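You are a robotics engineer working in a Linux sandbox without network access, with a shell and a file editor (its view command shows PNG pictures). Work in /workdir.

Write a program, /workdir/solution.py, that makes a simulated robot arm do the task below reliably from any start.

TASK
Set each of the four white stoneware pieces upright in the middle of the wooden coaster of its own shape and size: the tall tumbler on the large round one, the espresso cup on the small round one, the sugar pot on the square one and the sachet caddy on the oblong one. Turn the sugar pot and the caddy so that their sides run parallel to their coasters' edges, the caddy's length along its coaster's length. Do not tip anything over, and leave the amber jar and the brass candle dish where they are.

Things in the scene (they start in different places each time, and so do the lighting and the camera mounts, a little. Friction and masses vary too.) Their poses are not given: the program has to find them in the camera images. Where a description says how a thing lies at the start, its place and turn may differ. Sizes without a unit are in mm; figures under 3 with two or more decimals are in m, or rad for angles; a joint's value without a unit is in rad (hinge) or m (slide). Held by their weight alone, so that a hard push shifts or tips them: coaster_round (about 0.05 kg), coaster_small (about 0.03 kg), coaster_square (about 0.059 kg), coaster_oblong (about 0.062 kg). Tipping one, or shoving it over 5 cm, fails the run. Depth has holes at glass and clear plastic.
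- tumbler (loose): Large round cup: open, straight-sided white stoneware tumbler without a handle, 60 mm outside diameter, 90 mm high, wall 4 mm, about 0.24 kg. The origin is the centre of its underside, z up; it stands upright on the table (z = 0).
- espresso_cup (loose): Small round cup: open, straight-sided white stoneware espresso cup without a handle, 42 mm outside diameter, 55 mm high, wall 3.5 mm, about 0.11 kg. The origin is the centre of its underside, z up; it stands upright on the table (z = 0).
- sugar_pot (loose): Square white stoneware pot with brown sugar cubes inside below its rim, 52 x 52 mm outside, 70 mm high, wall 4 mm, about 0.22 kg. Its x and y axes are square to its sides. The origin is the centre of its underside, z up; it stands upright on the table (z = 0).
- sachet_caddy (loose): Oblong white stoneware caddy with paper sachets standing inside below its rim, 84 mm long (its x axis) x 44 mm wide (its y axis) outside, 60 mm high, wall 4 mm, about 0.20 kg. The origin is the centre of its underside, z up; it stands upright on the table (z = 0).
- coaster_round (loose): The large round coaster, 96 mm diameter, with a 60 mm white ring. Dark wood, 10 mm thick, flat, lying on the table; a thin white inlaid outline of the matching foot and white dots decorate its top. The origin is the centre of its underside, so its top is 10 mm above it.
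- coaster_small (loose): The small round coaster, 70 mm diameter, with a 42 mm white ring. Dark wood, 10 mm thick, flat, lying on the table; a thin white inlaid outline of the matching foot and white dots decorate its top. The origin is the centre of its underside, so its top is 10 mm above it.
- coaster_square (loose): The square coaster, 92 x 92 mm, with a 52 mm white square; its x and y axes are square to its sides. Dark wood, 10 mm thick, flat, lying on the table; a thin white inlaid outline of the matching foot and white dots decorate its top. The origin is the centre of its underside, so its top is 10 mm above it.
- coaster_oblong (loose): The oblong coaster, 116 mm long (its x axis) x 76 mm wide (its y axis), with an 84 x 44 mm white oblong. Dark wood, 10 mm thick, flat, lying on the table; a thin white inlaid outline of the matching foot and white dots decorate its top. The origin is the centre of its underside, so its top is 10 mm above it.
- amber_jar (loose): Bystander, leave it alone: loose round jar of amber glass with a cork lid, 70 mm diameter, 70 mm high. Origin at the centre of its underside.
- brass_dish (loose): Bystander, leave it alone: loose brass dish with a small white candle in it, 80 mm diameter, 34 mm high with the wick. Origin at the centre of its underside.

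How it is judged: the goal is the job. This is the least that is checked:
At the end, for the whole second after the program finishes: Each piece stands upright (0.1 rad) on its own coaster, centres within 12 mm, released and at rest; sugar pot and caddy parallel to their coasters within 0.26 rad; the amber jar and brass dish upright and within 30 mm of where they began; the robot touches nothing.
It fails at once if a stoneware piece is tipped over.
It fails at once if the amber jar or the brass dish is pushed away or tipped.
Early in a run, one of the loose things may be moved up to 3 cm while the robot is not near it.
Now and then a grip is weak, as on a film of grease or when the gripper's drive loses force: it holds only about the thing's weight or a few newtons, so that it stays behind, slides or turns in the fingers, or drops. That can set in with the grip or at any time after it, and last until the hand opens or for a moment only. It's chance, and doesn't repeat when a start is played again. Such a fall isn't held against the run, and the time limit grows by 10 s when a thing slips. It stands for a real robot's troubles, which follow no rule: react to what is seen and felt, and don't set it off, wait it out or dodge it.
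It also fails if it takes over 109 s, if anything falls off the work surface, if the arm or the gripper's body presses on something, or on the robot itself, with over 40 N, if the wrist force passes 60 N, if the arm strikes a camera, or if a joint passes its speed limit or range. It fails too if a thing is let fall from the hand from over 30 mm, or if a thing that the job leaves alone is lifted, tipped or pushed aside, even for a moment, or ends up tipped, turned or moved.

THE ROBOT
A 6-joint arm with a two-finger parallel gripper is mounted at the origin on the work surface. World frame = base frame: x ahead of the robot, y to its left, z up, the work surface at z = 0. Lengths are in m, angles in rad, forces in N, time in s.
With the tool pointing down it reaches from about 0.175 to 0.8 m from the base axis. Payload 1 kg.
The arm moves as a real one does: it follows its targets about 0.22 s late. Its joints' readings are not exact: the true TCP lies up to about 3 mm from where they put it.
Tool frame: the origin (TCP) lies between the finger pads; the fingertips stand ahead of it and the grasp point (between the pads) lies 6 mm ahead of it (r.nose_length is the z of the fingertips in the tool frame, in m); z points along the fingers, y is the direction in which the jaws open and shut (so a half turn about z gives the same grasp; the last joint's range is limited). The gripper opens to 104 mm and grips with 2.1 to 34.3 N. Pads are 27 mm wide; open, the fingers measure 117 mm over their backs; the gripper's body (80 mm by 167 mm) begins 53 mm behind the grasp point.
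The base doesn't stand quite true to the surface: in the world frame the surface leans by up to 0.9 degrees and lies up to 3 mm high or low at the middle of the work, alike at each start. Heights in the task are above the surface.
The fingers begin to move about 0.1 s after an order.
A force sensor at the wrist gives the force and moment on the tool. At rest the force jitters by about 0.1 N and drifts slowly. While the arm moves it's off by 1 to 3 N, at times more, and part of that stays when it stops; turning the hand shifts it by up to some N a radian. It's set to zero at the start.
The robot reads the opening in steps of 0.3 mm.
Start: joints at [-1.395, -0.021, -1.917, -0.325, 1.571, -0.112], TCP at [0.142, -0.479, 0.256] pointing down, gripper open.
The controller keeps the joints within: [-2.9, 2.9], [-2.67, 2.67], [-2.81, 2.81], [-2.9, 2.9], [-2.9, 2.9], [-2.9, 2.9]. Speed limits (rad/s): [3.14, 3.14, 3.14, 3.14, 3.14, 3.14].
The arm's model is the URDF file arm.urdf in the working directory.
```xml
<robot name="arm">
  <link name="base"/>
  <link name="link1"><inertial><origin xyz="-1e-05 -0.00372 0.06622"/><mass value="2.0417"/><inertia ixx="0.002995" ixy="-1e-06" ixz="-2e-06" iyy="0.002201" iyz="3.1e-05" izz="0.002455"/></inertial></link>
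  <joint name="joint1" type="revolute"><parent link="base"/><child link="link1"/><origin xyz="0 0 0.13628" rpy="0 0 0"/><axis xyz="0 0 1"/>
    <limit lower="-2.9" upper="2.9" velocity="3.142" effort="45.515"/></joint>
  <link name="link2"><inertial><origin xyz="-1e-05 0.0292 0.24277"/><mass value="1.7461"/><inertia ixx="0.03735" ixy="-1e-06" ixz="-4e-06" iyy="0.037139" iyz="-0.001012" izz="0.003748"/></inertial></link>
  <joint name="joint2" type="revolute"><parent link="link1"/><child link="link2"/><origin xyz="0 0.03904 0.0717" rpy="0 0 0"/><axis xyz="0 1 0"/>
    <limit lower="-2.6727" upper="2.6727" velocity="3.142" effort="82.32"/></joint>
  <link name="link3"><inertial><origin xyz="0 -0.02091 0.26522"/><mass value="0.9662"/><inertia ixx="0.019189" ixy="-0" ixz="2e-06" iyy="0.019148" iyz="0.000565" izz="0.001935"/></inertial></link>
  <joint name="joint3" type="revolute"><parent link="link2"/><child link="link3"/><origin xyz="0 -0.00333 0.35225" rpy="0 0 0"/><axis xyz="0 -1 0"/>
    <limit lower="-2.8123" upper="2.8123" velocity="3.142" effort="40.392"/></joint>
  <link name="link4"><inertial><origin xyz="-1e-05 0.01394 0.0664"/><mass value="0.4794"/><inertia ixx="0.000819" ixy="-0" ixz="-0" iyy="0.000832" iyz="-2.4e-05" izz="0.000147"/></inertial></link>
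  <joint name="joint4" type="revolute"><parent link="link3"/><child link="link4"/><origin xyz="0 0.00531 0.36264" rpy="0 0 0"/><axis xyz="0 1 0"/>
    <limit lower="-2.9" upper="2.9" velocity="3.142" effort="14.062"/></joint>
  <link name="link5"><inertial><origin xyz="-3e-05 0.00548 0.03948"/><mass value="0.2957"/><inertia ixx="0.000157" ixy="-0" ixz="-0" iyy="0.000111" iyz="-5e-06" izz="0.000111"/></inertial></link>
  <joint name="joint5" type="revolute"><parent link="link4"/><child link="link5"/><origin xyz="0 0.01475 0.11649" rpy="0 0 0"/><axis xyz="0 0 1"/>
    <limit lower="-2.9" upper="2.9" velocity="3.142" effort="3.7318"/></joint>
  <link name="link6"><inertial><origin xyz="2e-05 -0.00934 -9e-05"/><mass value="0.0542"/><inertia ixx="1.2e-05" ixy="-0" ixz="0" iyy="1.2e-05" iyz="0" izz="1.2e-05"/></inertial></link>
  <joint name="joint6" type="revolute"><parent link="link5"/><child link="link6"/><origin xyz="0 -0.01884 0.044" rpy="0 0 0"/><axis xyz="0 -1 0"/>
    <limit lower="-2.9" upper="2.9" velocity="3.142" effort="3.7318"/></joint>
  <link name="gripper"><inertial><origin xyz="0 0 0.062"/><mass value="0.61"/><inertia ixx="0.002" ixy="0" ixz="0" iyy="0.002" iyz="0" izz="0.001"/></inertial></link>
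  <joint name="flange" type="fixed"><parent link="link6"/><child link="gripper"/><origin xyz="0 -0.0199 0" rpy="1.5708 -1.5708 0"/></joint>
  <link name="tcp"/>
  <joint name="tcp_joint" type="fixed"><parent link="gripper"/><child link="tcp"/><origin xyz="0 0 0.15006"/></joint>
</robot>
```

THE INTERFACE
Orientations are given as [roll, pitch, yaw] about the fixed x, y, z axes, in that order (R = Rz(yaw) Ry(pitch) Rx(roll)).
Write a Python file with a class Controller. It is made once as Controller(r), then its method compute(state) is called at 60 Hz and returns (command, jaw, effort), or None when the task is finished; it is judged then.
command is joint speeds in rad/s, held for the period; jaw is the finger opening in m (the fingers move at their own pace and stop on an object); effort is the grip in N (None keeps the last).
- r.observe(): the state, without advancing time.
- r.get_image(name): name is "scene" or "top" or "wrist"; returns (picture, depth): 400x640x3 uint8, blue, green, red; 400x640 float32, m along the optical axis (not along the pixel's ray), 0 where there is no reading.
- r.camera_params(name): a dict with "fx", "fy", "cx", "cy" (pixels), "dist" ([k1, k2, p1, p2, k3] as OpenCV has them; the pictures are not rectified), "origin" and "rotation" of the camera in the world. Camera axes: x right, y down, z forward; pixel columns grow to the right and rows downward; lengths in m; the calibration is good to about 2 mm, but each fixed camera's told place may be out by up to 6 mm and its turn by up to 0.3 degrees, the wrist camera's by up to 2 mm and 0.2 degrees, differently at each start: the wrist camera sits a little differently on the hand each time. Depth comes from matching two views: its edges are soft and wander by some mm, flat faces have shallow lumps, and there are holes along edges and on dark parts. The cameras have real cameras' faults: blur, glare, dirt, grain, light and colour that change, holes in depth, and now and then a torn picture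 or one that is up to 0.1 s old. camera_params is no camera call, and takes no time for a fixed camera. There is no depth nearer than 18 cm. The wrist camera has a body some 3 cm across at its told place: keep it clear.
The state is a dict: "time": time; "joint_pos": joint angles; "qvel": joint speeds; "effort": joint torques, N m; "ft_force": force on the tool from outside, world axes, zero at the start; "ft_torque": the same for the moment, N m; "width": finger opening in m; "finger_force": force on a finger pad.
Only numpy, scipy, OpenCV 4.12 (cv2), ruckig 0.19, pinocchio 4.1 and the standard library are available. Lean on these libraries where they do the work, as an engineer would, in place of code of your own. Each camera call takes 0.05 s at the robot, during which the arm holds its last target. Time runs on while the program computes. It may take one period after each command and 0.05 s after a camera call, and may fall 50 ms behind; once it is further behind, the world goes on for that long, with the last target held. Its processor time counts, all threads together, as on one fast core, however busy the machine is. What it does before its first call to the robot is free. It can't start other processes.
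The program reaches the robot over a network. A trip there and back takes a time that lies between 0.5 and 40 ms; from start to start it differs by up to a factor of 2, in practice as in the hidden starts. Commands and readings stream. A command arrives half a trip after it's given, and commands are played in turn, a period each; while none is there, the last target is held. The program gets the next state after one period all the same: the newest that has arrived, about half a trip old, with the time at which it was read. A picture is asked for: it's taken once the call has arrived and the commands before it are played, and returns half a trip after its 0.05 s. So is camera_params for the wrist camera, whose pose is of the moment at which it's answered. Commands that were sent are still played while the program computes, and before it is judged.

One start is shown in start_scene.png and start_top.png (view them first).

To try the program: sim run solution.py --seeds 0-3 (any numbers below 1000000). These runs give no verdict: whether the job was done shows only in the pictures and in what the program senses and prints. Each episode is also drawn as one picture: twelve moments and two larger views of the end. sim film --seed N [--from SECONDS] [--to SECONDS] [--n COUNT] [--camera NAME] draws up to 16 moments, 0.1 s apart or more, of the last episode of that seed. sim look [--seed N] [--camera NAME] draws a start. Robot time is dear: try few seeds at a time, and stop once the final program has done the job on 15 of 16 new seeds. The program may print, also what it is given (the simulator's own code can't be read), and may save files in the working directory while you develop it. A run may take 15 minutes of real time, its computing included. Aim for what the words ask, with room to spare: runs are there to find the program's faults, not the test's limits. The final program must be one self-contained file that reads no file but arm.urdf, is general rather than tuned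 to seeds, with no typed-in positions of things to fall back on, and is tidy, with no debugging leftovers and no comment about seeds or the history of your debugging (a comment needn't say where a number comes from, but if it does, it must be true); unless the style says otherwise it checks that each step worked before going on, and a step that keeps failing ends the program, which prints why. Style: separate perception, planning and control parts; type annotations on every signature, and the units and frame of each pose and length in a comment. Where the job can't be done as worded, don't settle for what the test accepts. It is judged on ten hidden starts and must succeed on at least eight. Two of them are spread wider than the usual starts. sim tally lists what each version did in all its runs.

View /workdir/start_scene.png

View /workdir/start_top.png

```bash
cd /workdir; ls -la; sim --help; sim run --help; sim film --help; sim look --help; nproc; python3 -c "import sys; print(sys.version)"; cat arm.urdf | head -50
```

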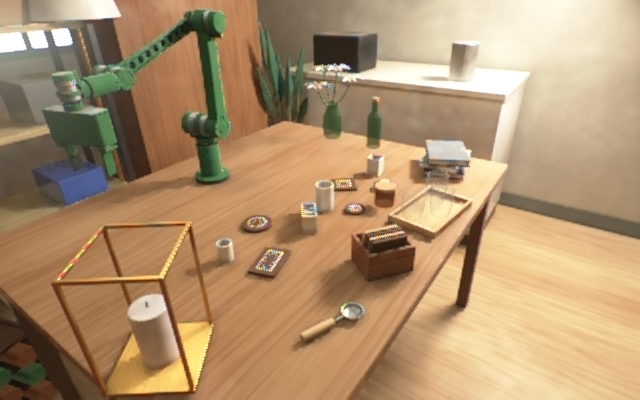

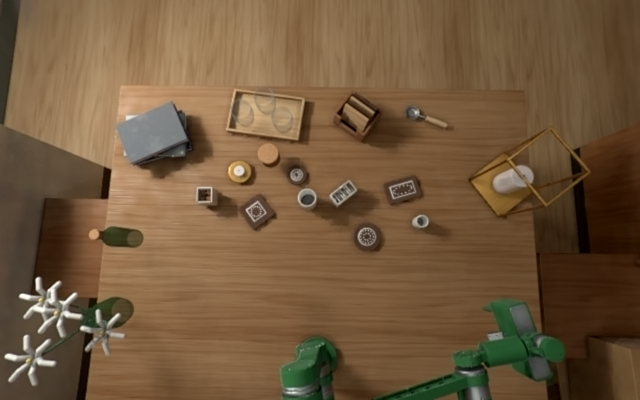

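```text
total 648
drwxr-xr-x  3 agent agent   4096 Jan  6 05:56 .
drwxr-xr-x 23 root  root    4096 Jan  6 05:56 ..
-rw-r--r--  1 agent agent   3043 Jan  1  1970 arm.urdf
drwxr-xr-x  2 agent agent   4096 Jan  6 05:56 pics
-rw-r--r--  1 agent agent 364312 Jan  1  1970 start_scene.png
-rw-r--r--  1 agent agent 280154 Jan  1  1970 start_top.png
usage: sim [-h] {run,look,film,tally} ...

positional arguments:
  {run,look,film,tally}

options:
  -h, --help            show this help message and exit
usage: sim run [-h] [--seeds SEEDS] [--film] program

positional arguments:
  program

options:
  -h, --help     show this help message and exit
  --seeds SEEDS
  --film
usage: sim film [-h] [--seed SEED] [--from START] [--to STOP] [--n N]
                [--camera CAMERA]

options:
  -h, --help       show this help message and exit
  --seed SEED
  --from START
  --to STOP
  --n N
  --camera CAMERA
usage: sim look [-h] [--seed SEED] [--camera CAMERA]

options:
  -h, --help       show this help message and exit
  --seed SEED
  --camera CAMERA
4
3.13.15 (main, Aug  5 2026, 12:25:43) [GCC 15.3.0]
<robot name="arm">
  <link name="base"/>
  <link name="link1"><inertial><origin xyz="-1e-05 -0.00372 0.06622"/><mass value="2.0417"/><inertia ixx="0.002995" ixy="-1e-06" ixz="-2e-06" iyy="0.002201" iyz="3.1e-05" izz="0.002455"/></inertial></link>
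  <joint name="joint1" type="revolute"><parent link="base"/><child link="link1"/><origin xyz="0 0 0.13628" rpy="0 0 0"/><axis xyz="0 0 1"/>
    <limit lower="-2.9" upper="2.9" velocity="3.142" effort="45.515"/></joint>
  <link name="link2"><inertial><origin xyz="-1e-05 0.0292 0.24277"/><mass value="1.7461"/><inertia ixx="0.03735" ixy="-1e-06" ixz="-4e-06" iyy="0.037139" iyz="-0.001012" izz="0.003748"/></inertial></link>
  <joint name="joint2" type="revolute"><parent link="link1"/><child link="link2"/><origin xyz="0 0.03904 0.0717" rpy="0 0 0"/><axis xyz="0 1 0"/>
    <limit lower="-2.6727" upper="2.6727" velocity="3.142" effort="82.32"/></joint>
  <link name="link3"><inertial><origin xyz="0 -0.02091 0.26522"/><mass value="0.9662"/><inertia ixx="0.019189" ixy="-0" ixz="2e-06" iyy="0.019148" iyz="0.000565" izz="0.001935"/></inertial></link>
  <joint name="joint3" type="revolute"><parent link="link2"/><child link="link3"/><origin xyz="0 -0.00333 0.35225" rpy="0 0 0"/><axis xyz="0 -1 0"/>
    <limit lower="-2.8123" upper="2.8123" velocity="3.142" effort="40.392"/></joint>
  <link name="link4"><inertial><origin xyz="-1e-05 0.01394 0.0664"/><mass value="0.4794"/><inertia ixx="0.000819" ixy="-0" ixz="-0" iyy="0.000832" iyz="-2.4e-05" izz="0.000147"/></inertial></link>
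  <joint name="joint4" type="revolute"><parent link="link3"/><child link="link4"/><origin xyz="0 0.00531 0.36264" rpy="0 0 0"/><axis xyz="0 1 0"/>
    <limit lower="-2.9" upper="2.9" velocity="3.142" effort="14.062"/></joint>
  <link name="link5"><inertial><origin xyz="-3e-05 0.00548 0.03948"/><mass value="0.2957"/><inertia ixx="0.000157" ixy="-0" ixz="-0" iyy="0.000111" iyz="-5e-06" izz="0.000111"/></inertial></link>
  <joint name="joint5" type="revolute"><parent link="link4"/><child link="link5"/><origin xyz="0 0.01475 0.11649" rpy="0 0 0"/><axis xyz="0 0 1"/>
    <limit lower="-2.9" upper="2.9" velocity="3.142" effort="3.7318"/></joint>
  <link name="link6"><inertial><origin xyz="2e-05 -0.00934 -9e-05"/><mass value="0.0542"/><inertia ixx="1.2e-05" ixy="-0" ixz="0" iyy="1.2e-05" iyz="0" izz="1.2e-05"/></inertial></link>
  <joint name="joint6" type="revolute"><parent link="link5"/><child link="link6"/><origin xyz="0 -0.01884 0.044" rpy="0 0 0"/><axis xyz="0 -1 0"/>
    <limit lower="-2.9" upper="2.9" velocity="3.142" effort="3.7318"/></joint>
  <link name="gripper"><inertial><origin xyz="0 0 0.062"/><mass value="0.61"/><inertia ixx="0.002" ixy="0" ixz="0" iyy="0.002" iyz="0" izz="0.001"/></inertial></link>
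  <joint name="flange" type="fixed"><parent link="link6"/><child link="gripper"/><origin xyz="0 -0.0199 0" rpy="1.5708 -1.5708 0"/></joint>
  <link name="tcp"/>
  <joint name="tcp_joint" type="fixed"><parent link="gripper"/><child link="tcp"/><origin xyz="0 0 0.15006"/></joint>
</robot>
```

```bash
cd /workdir; for s in 1 2 3 4; do sim look --seed $s --camera top; done; sim look --seed 1 --camera wrist; ls pics; sim tally; python3 -c "import matplotlib" 
```

```text
picture: /workdir/pics/look_1.png
picture: /workdir/pics/look_2.png
picture: /workdir/pics/look_3.png
picture: /workdir/pics/look_4.png
picture: /workdir/pics/look_5.png
look_1.png
look_2.png
look_3.png
look_4.png
look_5.png
no runs yet
Traceback (most recent call last):
  File "<string>", line 1, in <module>
    import matplotlib
ModuleNotFoundError: No module named 'matplotlib'
```

```bash
cd /workdir; python3 -c "
import cv2,numpy as np
a=[cv2.imread(f'pics/look_{i}.png') for i in range(1,6)]
print([x.shape for x in a])
cv2.imwrite('m.png',np.vstack([np.hstack(a[:2]),np.hstack(a[2:4]),np.hstack([a[4],a[4]*0])]))"
```

View /workdir/m.png

```text
[(400, 640, 3), (400, 640, 3), (400, 640, 3), (400, 640, 3), (400, 640, 3)]
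```

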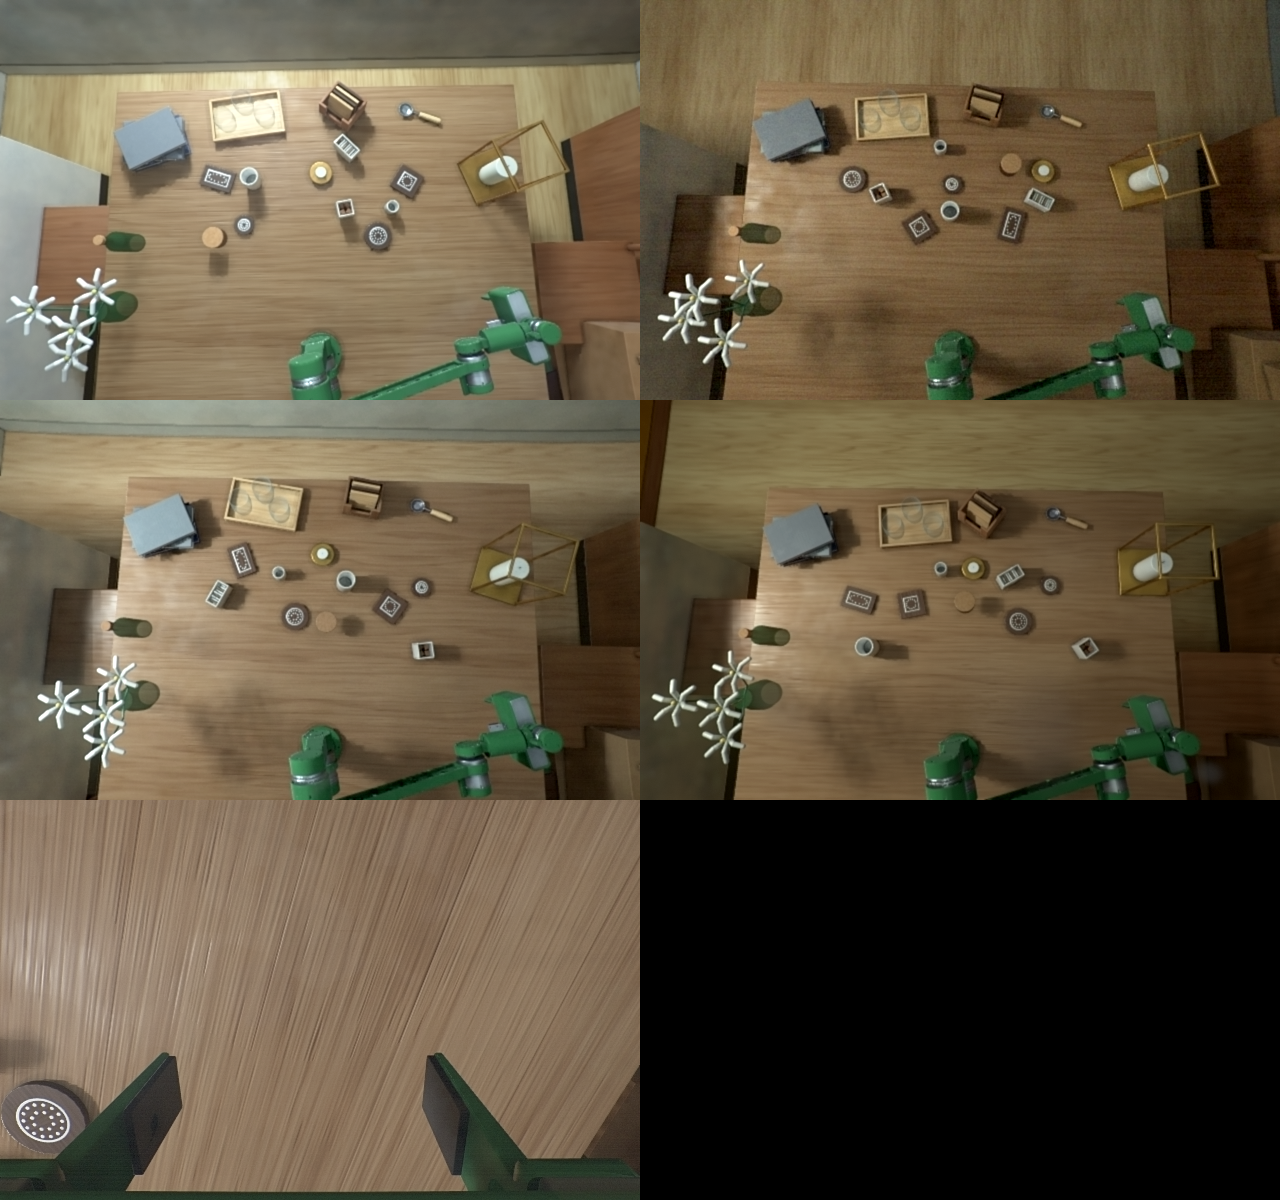

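```bash
cd /workdir; mkdir -p data dev; cat > dev/probe.py <<'EOF'
import numpy as np, pinocchio as pin, pickle, time, os
from scipy.spatial.transform import Rotation as Rot
class Controller:
    def __init__(s,r):
        s.r=r; s.m=pin.buildModelFromUrdf('arm.urdf'); s.d=s.m.createData(); s.f=s.m.getFrameId('tcp')
        s.log=[]; s.shots=[]; s.g=s.run(); s.jaw=0.104
        print([a for a in dir(r) if not a.startswith('_')], r.nose_length)
    def fk(s,q):
        pin.framesForwardKinematics(s.m,s.d,q); return s.d.oMf[s.f].homogeneous.copy()
    def ik(s,p,yaw,q):
        R=Rot.from_euler('xyz',[np.pi,0,yaw]).as_matrix(); q=q.copy()
        for i in range(100):
            T=s.fk(q); e=np.r_[p-T[:3,3],pin.log3(R@T[:3,:3].T)]
            J=pin.computeFrameJacobian(s.m,s.d,q,s.f,pin.LOCAL_WORLD_ALIGNED)
            dq=np.linalg.solve(J.T@J+1e-5*np.eye(6),J.T@e); q+=dq*min(1,0.3/(abs(dq).max()+1e-9))
        return q
    def shot(s,n):
        im,dp=s.r.get_image(n); c=s.r.camera_params(n); st=s.r.observe()
        s.shots.append(dict(name=n,im=im,dp=dp,cam=c,st=st,T=s.fk(np.array(st['joint_pos']))))
    def go(s,q1,T):
        n=int(T*60); q0=s.q.copy()
        for i in range(1,n+1):
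            u=i/n; q=q0+(q1-q0)*(10*u**3-15*u**4+6*u**5); v=(q-s.q)*60; s.q=q; yield v
        for i in range(40): yield np.zeros(6)
    def run(s):
        s.q=np.array(s.st['joint_pos']); print(s.st); T=s.fk(s.q); print(T, Rot.from_matrix(T[:3,:3]).as_euler('xyz'))
        for n in ['top','top','top','scene','wrist']:
            s.shot(n); yield np.zeros(6)
        for k in (0,3,4): print(s.shots[k]['cam'])
        c=s.shots[4]['cam']; print('cam in tool',T[:3,:3].T@(np.array(c['origin'])-T[:3,3]),T[:3,:3].T@np.array(c['rotation']))
        y0=Rot.from_matrix(T[:3,:3]).as_euler('xyz')[2]-np.arctan2(T[1,3],T[0,3])
        y0=np.round(y0/(np.pi/2))*np.pi/2
        for (rad,a,z) in [(.38,-.6,.25),(.38,-.2,.25),(.38,.2,.25),(.38,.6,.25),(.45,.45,.16),(.45,.15,.16),(.45,-.15,.16),(.45,-.45,.16)]:
            q=s.ik(np.array([rad*np.cos(a),rad*np.sin(a),z]),a+y0,s.q); print(q.round(2))
            yield from s.go(q,1.3)
            s.shot('wrist'); yield np.zeros(6)
        s.jaw=0
        for i in range(70): yield np.zeros(6)
        s.shot('wrist'); s.jaw=.104
        for i in range(70): yield np.zeros(6)
        k=len([f for f in os.listdir('data') if f.startswith('probe')])
        pickle.dump((s.shots,s.log),open(f'data/probe{k}.pkl','wb'))
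    def compute(s,st):
        s.st=st
        v=next(s.g,None)
        if v is None: return None
        s.log.append((st,s.q.copy(),s.jaw))
        return v,s.jaw,20
EOF
time sim run dev/probe.py --seeds 1
```

```text
seed 1: ran (20.79 s, 0.18 s of it while the program computed)
  peaks (forces smoothed over 0.04 s; joint_speed as a share of its limit): {'wrist_N': 1.17, 'joint_speed': 0.3}
  printed:
    ['Unreachable', 'camera_params', 'get_image', 'nose_length', 'observe'] 0.017
    {'time': 0.0, 'joint_pos': array([-1.39263398, -0.02055343, -1.92026911, -0.32020677,  1.57248346,
           -0.11190331]), 'qvel': array([-0.00056409,  0.00014269, -0.00259074, -0.00030417,  0.00255065,
            0.00256452]), 'effort': array([-1.48692332e-01, -1.06056567e+01,  9.09458924e+00, -1.80979814e+00,
           -7.99795453e-03,  8.91457536e-03]), 'ft_force': array([0., 0., 0.]), 'ft_torque': array([0.0056957 , 0.00379691, 0.0021462 ]), 'finger_force': 0.0, 'width': 0.103846}
    [[ 2.86005068e-01 -9.58228097e-01  1.19910826e-04  1.42890184e-01]
     [-9.58190674e-01 -2.85992787e-01  8.87459605e-03 -4.77026740e-01]
     [-8.46959366e-03 -2.65307688e-03 -9.99960613e-01  2.52824617e-01]
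     [ 0.00000000e+00  0.00000000e+00  0.00000000e+00  1.00000000e+00]] [-3.13893948  0.00846969 -1.28073048]
    {'fx': 363.35555555555555, 'fy': 363.35555555555555, 'cx': 319.5, 'cy': 199.5, 'dist': array([-0.05,  0.06,  0.  ,  0.  ,  0.  ]), 'origin': array([0.30099737, 0.00281292, 1.26969959]), 'rotation': array([-2.97588507e+00,  1.89959197e-03, -1.59106798e+00])}
    {'fx': 386.82, 'fy': 386.19, 'cx': 320.83, 'cy': 200.46, 'dist': array([0., 0., 0., 0., 0.]), 'origin': array([ 1.1474006 , -0.89458739,  0.63687379]), 'rotation': array([-2.07597984, -0.0178588 ,  0.63150139])}
    {'fx': 391.67, 'fy': 391.2, 'cx': 319.6, 'cy': 199.11, 'dist': array([-5.400e-02,  6.182e-02,  2.000e-05,  6.900e-04, -2.049e-02]), 'origin': array([ 0.16170021, -0.55885241,  0.38143478]), 'rotation': array([ 2.81968253,  0.00432055, -2.85172042])}
    cam in tool [ 0.08269508  0.00503604 -0.12932901] [ 0.82645649 -2.69556883  2.85198455]
    [-0.75 -0.39 -2.23 -0.26  1.57 -0.15]
    [-0.35 -0.39 -2.23 -0.26  1.57 -0.15]
    [ 0.05 -0.39 -2.23 -0.26  1.57 -0.15]
    [ 0.45 -0.39 -2.23 -0.26  1.57 -0.15]
    [ 0.33 -0.02 -2.22 -0.62  1.57 -0.12]
    [ 0.03 -0.02 -2.22 -0.62  1.57 -0.12]
    [-0.27 -0.02 -2.22 -0.62  1.57 -0.12]
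    [-0.57 -0.02 -2.22 -0.62  1.57 -0.12]
seed 1 drawn, picture: /workdir/pics/film_1_1.png
1 run

real	1m1.302s
user	0m0.053s
sys	0m0.028s
```

```bash
cd /workdir; cat > dev/v.py <<'EOF'
import pickle,numpy as np,cv2
from scipy.spatial.transform import Rotation as Rot
np.set_printoptions(precision=4,suppress=True)
S,L=pickle.load(open('data/probe0.pkl','rb'))
def hm(s):
    c=s['cam'];K=np.array([[c['fx'],0,c['cx']],[0,c['fy'],c['cy']],[0,0,1]])
    u,v=np.meshgrid(np.arange(640.),np.arange(400.))
    n=cv2.undistortPoints(np.stack([u,v],-1).reshape(-1,1,2),K,c['dist']).reshape(400,640,2)
    P=np.dstack([n,np.ones((400,640))])*s['dp'][...,None]
    W=P@Rot.from_euler('xyz',c['rotation']).as_matrix().T+c['origin']
    z=W[...,2]; im=cv2.applyColorMap(np.clip((z+.02)/.12*255,0,255).astype(np.uint8),cv2.COLORMAP_TURBO); im[s['dp']==0]=0
    return im
if __name__=='__main__':
  for s in S[4:]:
    T=s['T'];c=s['cam'];print(T[:3,:3].T@(c['origin']-T[:3,3]),Rot.from_matrix(T[:3,:3].T@Rot.from_euler('xyz',c['rotation']).as_matrix()).as_euler('xyz'),T[:3,3])
  cv2.imwrite('m.png',np.vstack([np.hstack([S[i]['im'],hm(S[i])]) for i in (0,3,5,6)]))
  cv2.imwrite('m2.png',np.vstack([np.hstack([S[i]['im'],hm(S[i])]) for i in (8,9,11,13)]))
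  for st,q,j in L[100:260:6]: print(round(st['time'],3),(st['joint_pos']-q),st['ft_force'])
  for st,q,j in L[-142::4]: print(round(st['time'],3),j,st['width'],st['finger_force'],(st['joint_pos']-q))
EOF
python3 dev/v.py
```

View /workdir/m.png

View /workdir/m2.png

View /workdir/pics/film_1_1.png

```text
[ 0.0827  0.005  -0.1293] [-0.3135 -0.0017  1.571 ] [ 0.1429 -0.477   0.2528]
[ 0.0827  0.005  -0.1293] [-0.3135 -0.0017  1.571 ] [ 0.3144 -0.2169  0.2528]
[ 0.0827  0.005  -0.1293] [-0.3135 -0.0016  1.5709] [ 0.374  -0.0773  0.2528]
[ 0.0827  0.0051 -0.1293] [-0.3135 -0.0016  1.5711] [0.3748 0.0727 0.2528]
[ 0.0827  0.0051 -0.1293] [-0.3135 -0.0017  1.571 ] [0.3165 0.2138 0.2528]
[ 0.0827  0.005  -0.1293] [-0.3135 -0.0017  1.5709] [0.408  0.1954 0.1626]
[ 0.0827  0.005  -0.1293] [-0.3135 -0.0017  1.5709] [0.4476 0.0662 0.1626]
[ 0.0827  0.005  -0.1293] [-0.3135 -0.0017  1.571 ] [ 0.4472 -0.0689  0.1626]
[ 0.0827  0.005  -0.1293] [-0.3135 -0.0017  1.571 ] [ 0.4073 -0.197   0.1626]
[ 0.0827  0.005  -0.1293] [-0.3134 -0.0017  1.571 ] [ 0.4067 -0.1982  0.1625]
2.092 [-0.005   0.0019  0.0056 -0.0052 -0.0011  0.0005] [ 0.7322  1.0237 -0.2919]
2.192 [-0.0035  0.0008  0.0046 -0.005  -0.0014  0.0003] [ 0.578   1.088  -0.2551]
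2.292 [-0.0029  0.0004  0.0041 -0.005  -0.0015  0.0002] [ 0.7755  1.0362 -0.0457]
2.392 [-0.0027  0.0002  0.0039 -0.005  -0.0016  0.0002] [ 0.5286  0.9332 -0.1477]
2.567 [-0.0024  0.      0.0038 -0.005  -0.0016  0.0001] [ 0.3809  1.0929 -0.3496]
2.667 [-0.0048 -0.      0.0038 -0.005  -0.0017  0.0001] [ 0.4958  1.018  -0.2353]
2.767 [-0.016  -0.      0.0038 -0.005  -0.0017  0.0001] [ 0.34    1.0208 -0.1409]
2.867 [-0.0387 -0.      0.0038 -0.005  -0.0017  0.0001] [ 0.4364  1.3026 -0.1421]
2.967 [-0.0664 -0.0001  0.0038 -0.005  -0.0038  0.0013] [-0.1781  0.9099  0.1668]
3.067 [-0.0919 -0.0001  0.0038 -0.0049 -0.0042  0.0009] [-0.1107  0.7524 -0.1419]
3.167 [-0.1133 -0.0001  0.0038 -0.005  -0.0038  0.0008] [0.378  0.8611 0.179 ]
3.267 [-0.1269 -0.0001  0.0038 -0.005  -0.0038  0.0008] [ 0.6112  1.203  -0.6106]
3.367 [-0.13   -0.0001  0.0038 -0.005  -0.0037  0.0008] [-0.1996  0.8859 -0.7065]
3.467 [-0.1218 -0.0001  0.0038 -0.005  -0.0007  0.0008] [0.6607 1.3396 0.2157]
3.567 [-0.1014 -0.0001  0.0038 -0.005  -0.0004  0.0008] [-0.3033  1.0055 -1.3423]
3.667 [-0.0739 -0.0001  0.0038 -0.005  -0.0018  0.0001] [ 0.1144  1.6317 -0.6607]
3.767 [-0.0462 -0.0001  0.0037 -0.0049  0.0006  0.    ] [ 0.9475  2.6558 -0.5414]
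3.867 [-0.0235 -0.0002  0.0038 -0.0049 -0.      0.    ] [ 0.3637  1.7908 -0.4761]
3.967 [-0.0111 -0.0001  0.0038 -0.005  -0.0007  0.    ] [ 0.5207  1.7968 -0.6968]
4.067 [-0.0057 -0.0001  0.0038 -0.005  -0.0011  0.    ] [ 0.7293  2.0204 -0.0497]
4.167 [-0.0037 -0.0001  0.0038 -0.005  -0.0014  0.    ] [ 0.4593  1.7077 -0.2599]
4.267 [-0.0029 -0.0001  0.0038 -0.005  -0.0015  0.    ] [ 0.6227  1.5625 -0.1556]
4.367 [-0.0027 -0.0001  0.0038 -0.0049 -0.0016  0.    ] [ 0.5268  1.5576 -0.0983]
4.467 [-0.0025 -0.0001  0.0038 -0.0049 -0.0016  0.    ] [ 0.4798  1.7003 -0.3262]
4.642 [-0.0024 -0.0001  0.0038 -0.005  -0.0016  0.    ] [ 0.4804  1.5544 -0.1791]
4.742 [-0.0059 -0.0001  0.0038 -0.005  -0.0017  0.    ] [ 0.6237  1.5059 -0.2721]
4.842 [-0.0194 -0.0001  0.0037 -0.005  -0.0017  0.    ] [ 0.5415  1.5668 -0.2252]
16.892 0.104 0.103846 0.0 [-0.0003  0.      0.0039 -0.005  -0.0006  0.0002]
17.033 0 0.103846 0.0 [ 0.001  -0.      0.0039 -0.005  -0.0009  0.0001]
17.1 0 0.103846 0.0 [ 0.0002  0.      0.0039 -0.005  -0.0019  0.0001]
17.167 0 0.0959 0.0 [-0.0004  0.      0.0039 -0.005  -0.0014  0.0001]
17.233 0 0.07946 0.0 [-0.001   0.      0.0039 -0.005  -0.0013  0.0001]
17.3 0 0.061102 0.0 [-0.0014  0.      0.0039 -0.005  -0.0013  0.0001]
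17.367 0 0.041922 0.0 [-0.0017  0.      0.0039 -0.005  -0.0013  0.0001]
17.433 0 0.023016 0.0 [-0.002   0.      0.0039 -0.005  -0.0013  0.0002]
17.5 0 0.006576 0.0 [-0.0021  0.      0.0039 -0.005  -0.0013  0.0002]
17.567 0 0.001644 0.0 [-0.0022  0.      0.0039 -0.005  -0.0013  0.0002]
17.633 0 0.000548 0.0 [-0.0022  0.      0.0039 -0.005  -0.0013  0.0002]
17.7 0 0.000548 0.0 [-0.0022  0.      0.0039 -0.005  -0.0013  0.0002]
17.767 0 0.000548 0.0 [-0.0022  0.      0.0039 -0.005  -0.0013  0.0002]
17.833 0 0.000548 0.0 [-0.0022  0.      0.0039 -0.005  -0.0013  0.0002]
17.9 0 0.000548 0.0 [-0.0022  0.      0.0038 -0.005  -0.0013  0.0001]
17.967 0 0.000548 0.0 [-0.0022  0.      0.0038 -0.005  -0.0013  0.0002]
18.033 0 0.000548 0.0 [-0.0022  0.      0.0038 -0.005  -0.0013  0.0002]
18.1 0 0.000548 0.0 [-0.0023  0.      0.0038 -0.005  -0.0013  0.0002]
18.167 0.104 0.000548 0.0 [-0.0023  0.      0.0039 -0.005  -0.0013  0.0002]
18.308 0.104 0.000548 0.0 [-0.0023  0.      0.0039 -0.005  -0.0013  0.0002]
18.375 0.104 0.002466 0.0 [-0.0022  0.      0.0039 -0.005  -0.0013  0.0002]
18.442 0.104 0.016166 0.0 [-0.0022  0.      0.0039 -0.005  -0.0013  0.0002]
18.508 0.104 0.033976 0.0 [-0.0023  0.      0.0039 -0.005  -0.0013  0.0002]
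18.575 0.104 0.052608 0.0 [-0.0023  0.      0.0039 -0.005  -0.0013  0.0001]
18.642 0.104 0.071788 0.0 [-0.0022  0.      0.0039 -0.005  -0.0013  0.0002]
18.708 0.104 0.090694 0.0 [-0.0023 -0.      0.0039 -0.005  -0.0013  0.0001]
18.775 0.104 0.100558 0.0 [-0.0023  0.      0.0039 -0.005  -0.0013  0.0002]
18.842 0.104 0.10302399999999999 0.0 [-0.0022  0.      0.0039 -0.005  -0.0013  0.0002]
18.908 0.104 0.103572 0.0 [-0.0022 -0.      0.0039 -0.005  -0.0013  0.0001]
18.975 0.104 0.103572 0.0 [-0.0022  0.      0.0039 -0.005  -0.0013  0.0002]
19.042 0.104 0.103846 0.0 [-0.0023  0.      0.0039 -0.005  -0.0013  0.0002]
19.108 0.104 0.103846 0.0 [-0.0022  0.      0.0039 -0.005  -0.0013  0.0002]
19.175 0.104 0.103846 0.0 [-0.0022  0.      0.0039 -0.005  -0.0013  0.0001]
19.242 0.104 0.103846 0.0 [-0.0023  0.      0.0039 -0.005  -0.0013  0.0001]
19.308 0.104 0.103846 0.0 [-0.0022  0.      0.0039 -0.005  -0.0013  0.0002]
19.375 0.104 0.103846 0.0 [-0.0022  0.      0.0038 -0.005  -0.0013  0.0002]
```

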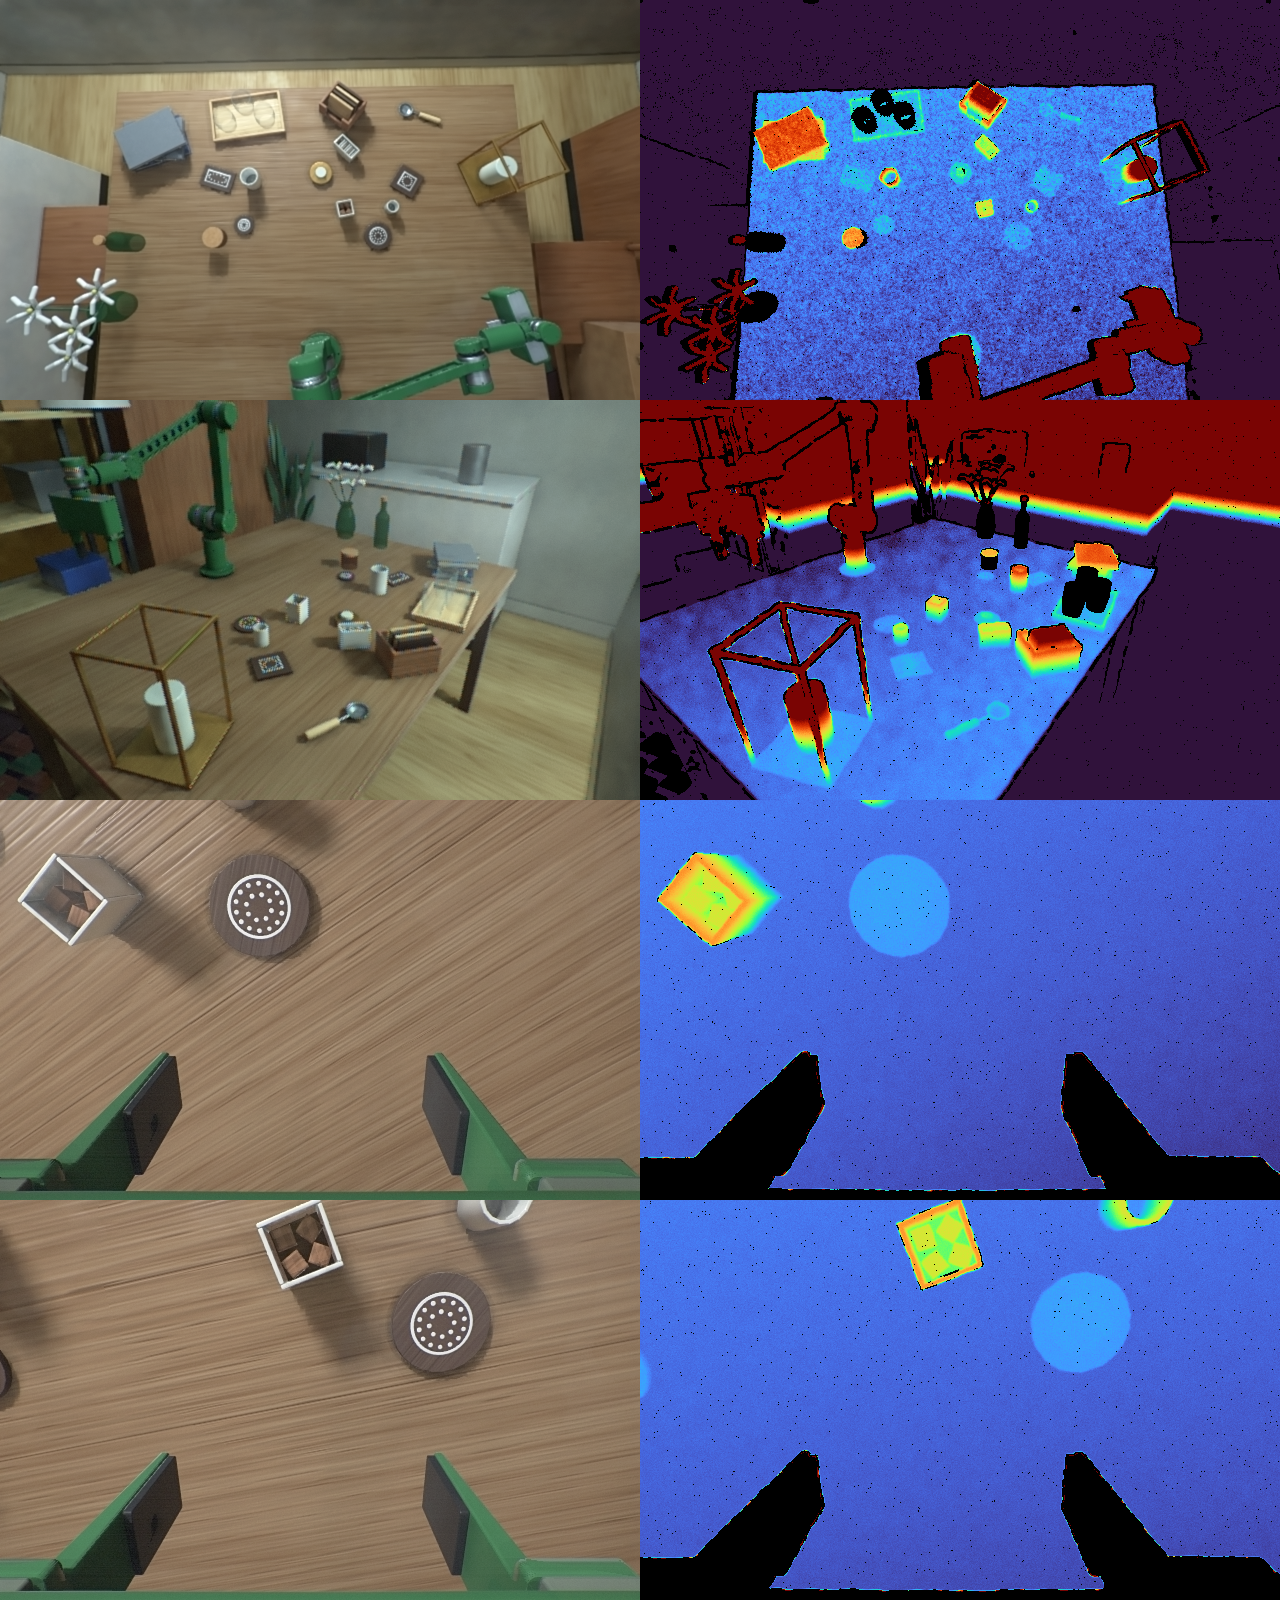

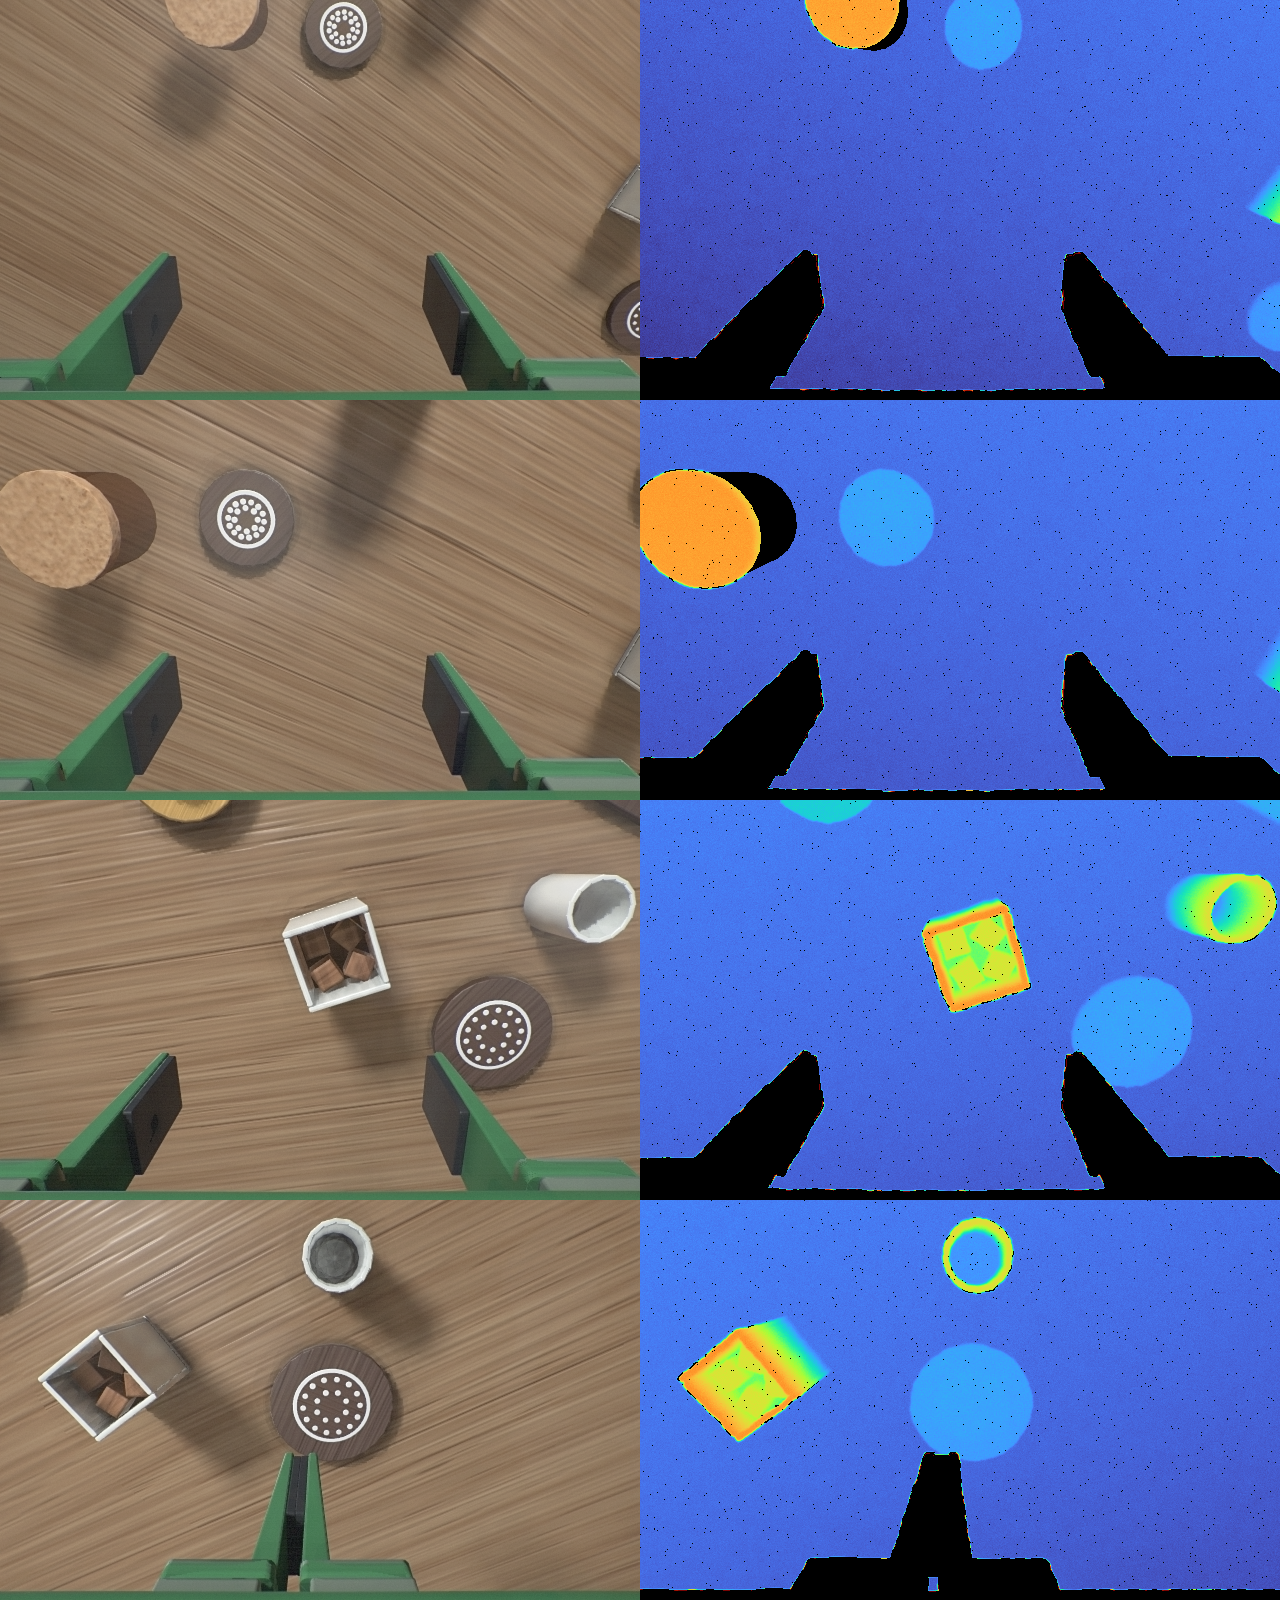

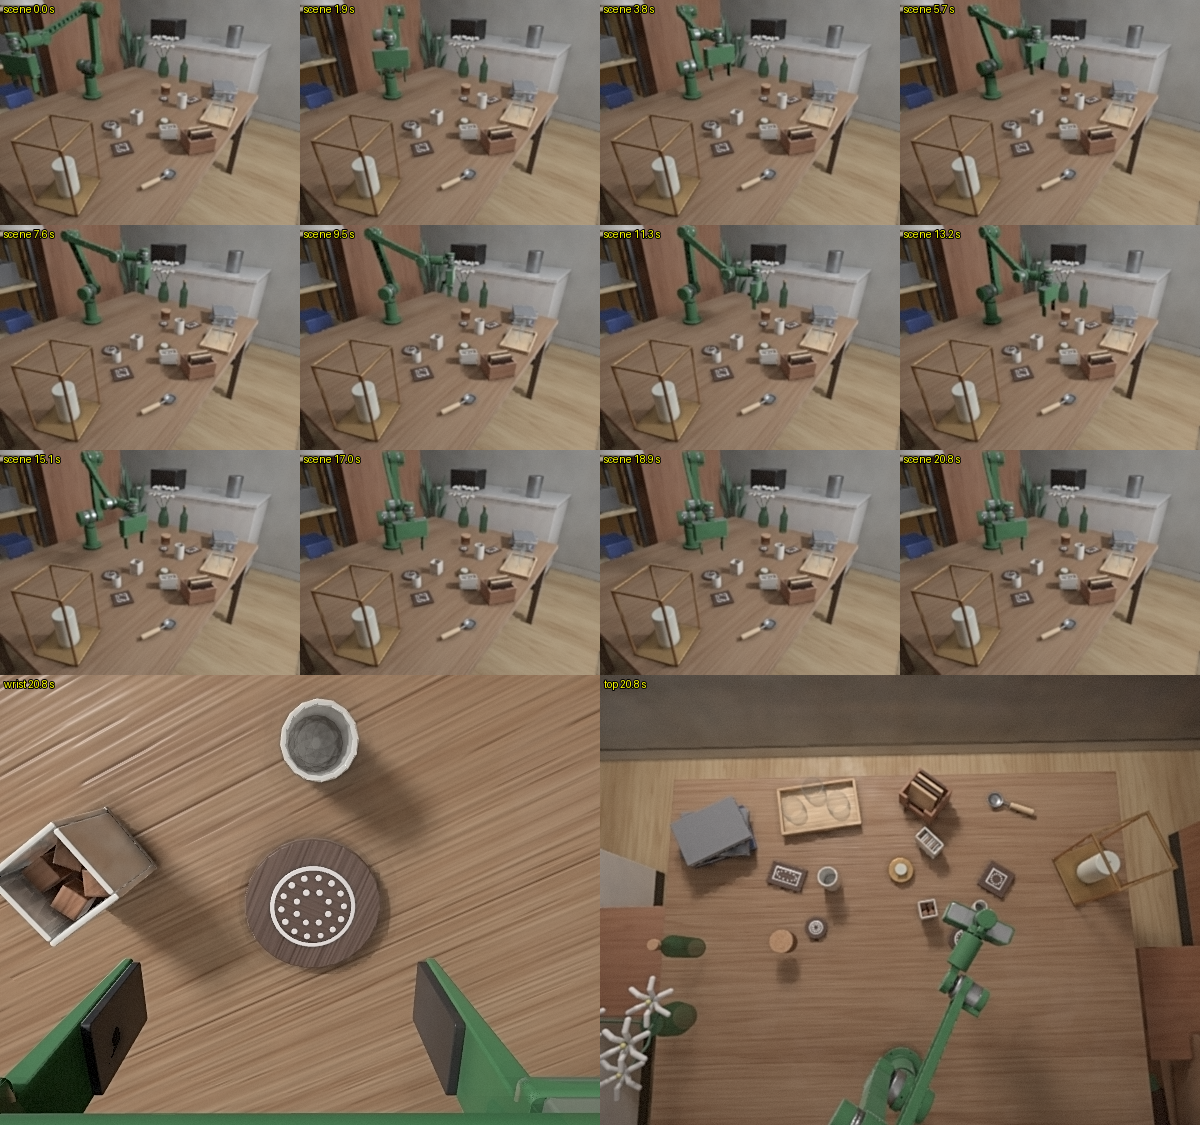

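```bash
cd /workdir; cat > dev/v2.py <<'EOF'
import pickle,numpy as np,cv2
from scipy.spatial.transform import Rotation as Rot
from scipy.optimize import least_squares
from scipy.signal import lfilter
np.set_printoptions(precision=4,suppress=True,linewidth=150)
S,L=pickle.load(open('data/probe0.pkl','rb'))
def pts(s):
    c=s['cam'];K=np.array([[c['fx'],0,c['cx']],[0,c['fy'],c['cy']],[0,0,1]])
    u,v=np.meshgrid(np.arange(640.),np.arange(400.))
    n=cv2.undistortPoints(np.stack([u,v],-1).reshape(-1,1,2),K,c['dist']).reshape(400,640,2)
    P=np.dstack([n,np.ones((400,640))])*s['dp'][...,None]
    return (P@Rot.from_euler('xyz',c['rotation']).as_matrix().T+c['origin'])[s['dp']>0]
for s in S:
    W=pts(s); W=W[(W[:,0]>0.1)&(W[:,0]<.8)&(abs(W[:,1])<.6)]; A=np.c_[W[:,:2]-[.45,0],np.ones(len(W))]; p=np.zeros(3)
    for t in (.02,.01,.006,.004,.004):
        k=abs(W[:,2]-A@p)<t; p=np.linalg.lstsq(A[k],W[k,2],rcond=None)[0]
    h=W[:,2]-A@p; c=W[k].mean(0)
    print(s['name'],p,'sd',h[abs(h)<.008].std().round(4),'centre',c, 'max',h.max().round(3))
for st,q,j in L[:30:2]: print(round(st['time'],3),st['joint_pos']-q)
t=np.array([l[0]['time'] for l in L]); Q=np.array([l[1] for l in L]); M=np.array([l[0]['joint_pos'] for l in L])
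tt=np.arange(0,t[-1],.001); u=np.interp(tt,t,Q[:,0])
def sim(p):
    y=u-u[0]
    for tau in p[1:3]:
        a=np.exp(-.001/abs(tau)); y=lfilter([1-a],[1,-a],y)
    return np.interp(t-p[0],tt,y)+u[0]+p[3]
r=least_squares(lambda p:(sim(p)-M[:,0])[20:],[.05,.1,.05,0]);print(r.x,r.fun.std())
W=pts(S[0]); W=W[(W[:,0]>.3)&(W[:,1]<-.45)&(W[:,2]>.15)]; print(np.percentile(W,[2,50,98],axis=0))
EOF
python3 dev/v2.py
```

```text
top [ 0.0132  0.0027 -0.0028] sd 0.0036 centre [ 0.4149 -0.0058 -0.0032] max 0.604
top [ 0.0133  0.0029 -0.0027] sd 0.0036 centre [ 0.4142 -0.0041 -0.0032] max 0.604
top [ 0.0129  0.003  -0.0026] sd 0.0036 centre [ 0.4139 -0.0028 -0.0031] max 0.604
scene [ 0.0147 -0.0005 -0.0056] sd 0.0022 centre [ 0.5057 -0.2073 -0.0047] max 0.599
wrist [ 0.0175 -0.0022 -0.0036] sd 0.0009 centre [ 0.2698 -0.4199 -0.0058] max 0.241
wrist [ 0.0174 -0.0004 -0.0039] sd 0.0009 centre [ 0.3096 -0.1971 -0.0063] max 0.242
wrist [ 0.0167  0.0006 -0.0042] sd 0.0009 centre [ 0.3449 -0.0679 -0.006 ] max 0.242
wrist [ 0.016  -0.0021 -0.0043] sd 0.0009 centre [ 0.3461  0.0601 -0.0061] max 0.244
wrist [ 0.0149  0.001  -0.0049] sd 0.0009 centre [ 0.3214  0.1797 -0.0067] max 0.245
wrist [ 0.015   0.0014 -0.0045] sd 0.0008 centre [ 0.4097  0.173  -0.0048] max 0.151
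wrist [ 0.0158  0.0013 -0.0041] sd 0.0009 centre [ 0.4454  0.0732 -0.0041] max 0.15
wrist [ 0.0165  0.0003 -0.0038] sd 0.0009 centre [ 0.4433 -0.0601 -0.0039] max 0.152
wrist [ 0.017  -0.     -0.0036] sd 0.001 centre [ 0.3968 -0.2078 -0.0045] max 0.152
wrist [ 0.0172  0.0001 -0.0036] sd 0.001 centre [ 0.3906 -0.2066 -0.0046] max 0.153
0.0 [0. 0. 0. 0. 0. 0.]
0.258 [-0. -0. -0. -0. -0. -0.]
0.417 [ 0. -0. -0.  0. -0. -0.]
0.525 [-0.0001  0.      0.0001 -0.     -0.      0.    ]
0.558 [-0.0008  0.0004  0.0004 -0.0001 -0.      0.    ]
0.592 [-0.0026  0.0014  0.0012 -0.0002 -0.      0.0002]
0.625 [-0.0059  0.0034  0.0028 -0.0005  0.      0.0003]
0.658 [-0.0111  0.0063  0.0053 -0.0009  0.      0.0006]
0.692 [-0.0184  0.0103  0.0087 -0.0016 -0.0001  0.001 ]
0.725 [-0.0276  0.0153  0.0133 -0.0025 -0.0001  0.0015]
0.758 [-0.0388  0.0214  0.019  -0.0041 -0.0002  0.0022]
0.792 [-0.0523  0.0282  0.0256 -0.0059 -0.0004  0.003 ]
0.825 [-0.0677  0.0356  0.0325 -0.0076 -0.0011  0.0039]
0.858 [-0.0819  0.0437  0.0396 -0.0092 -0.0044  0.0057]
0.892 [-0.0961  0.0521  0.0466 -0.0111 -0.0027  0.0069]
[ 0.1286  0.1065  0.0001 -0.0021] 0.0011500900167875255
[[ 0.4875 -0.7086  0.1613]
 [ 0.5962 -0.5954  0.2611]
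 [ 0.6883 -0.5036  0.2718]]
```

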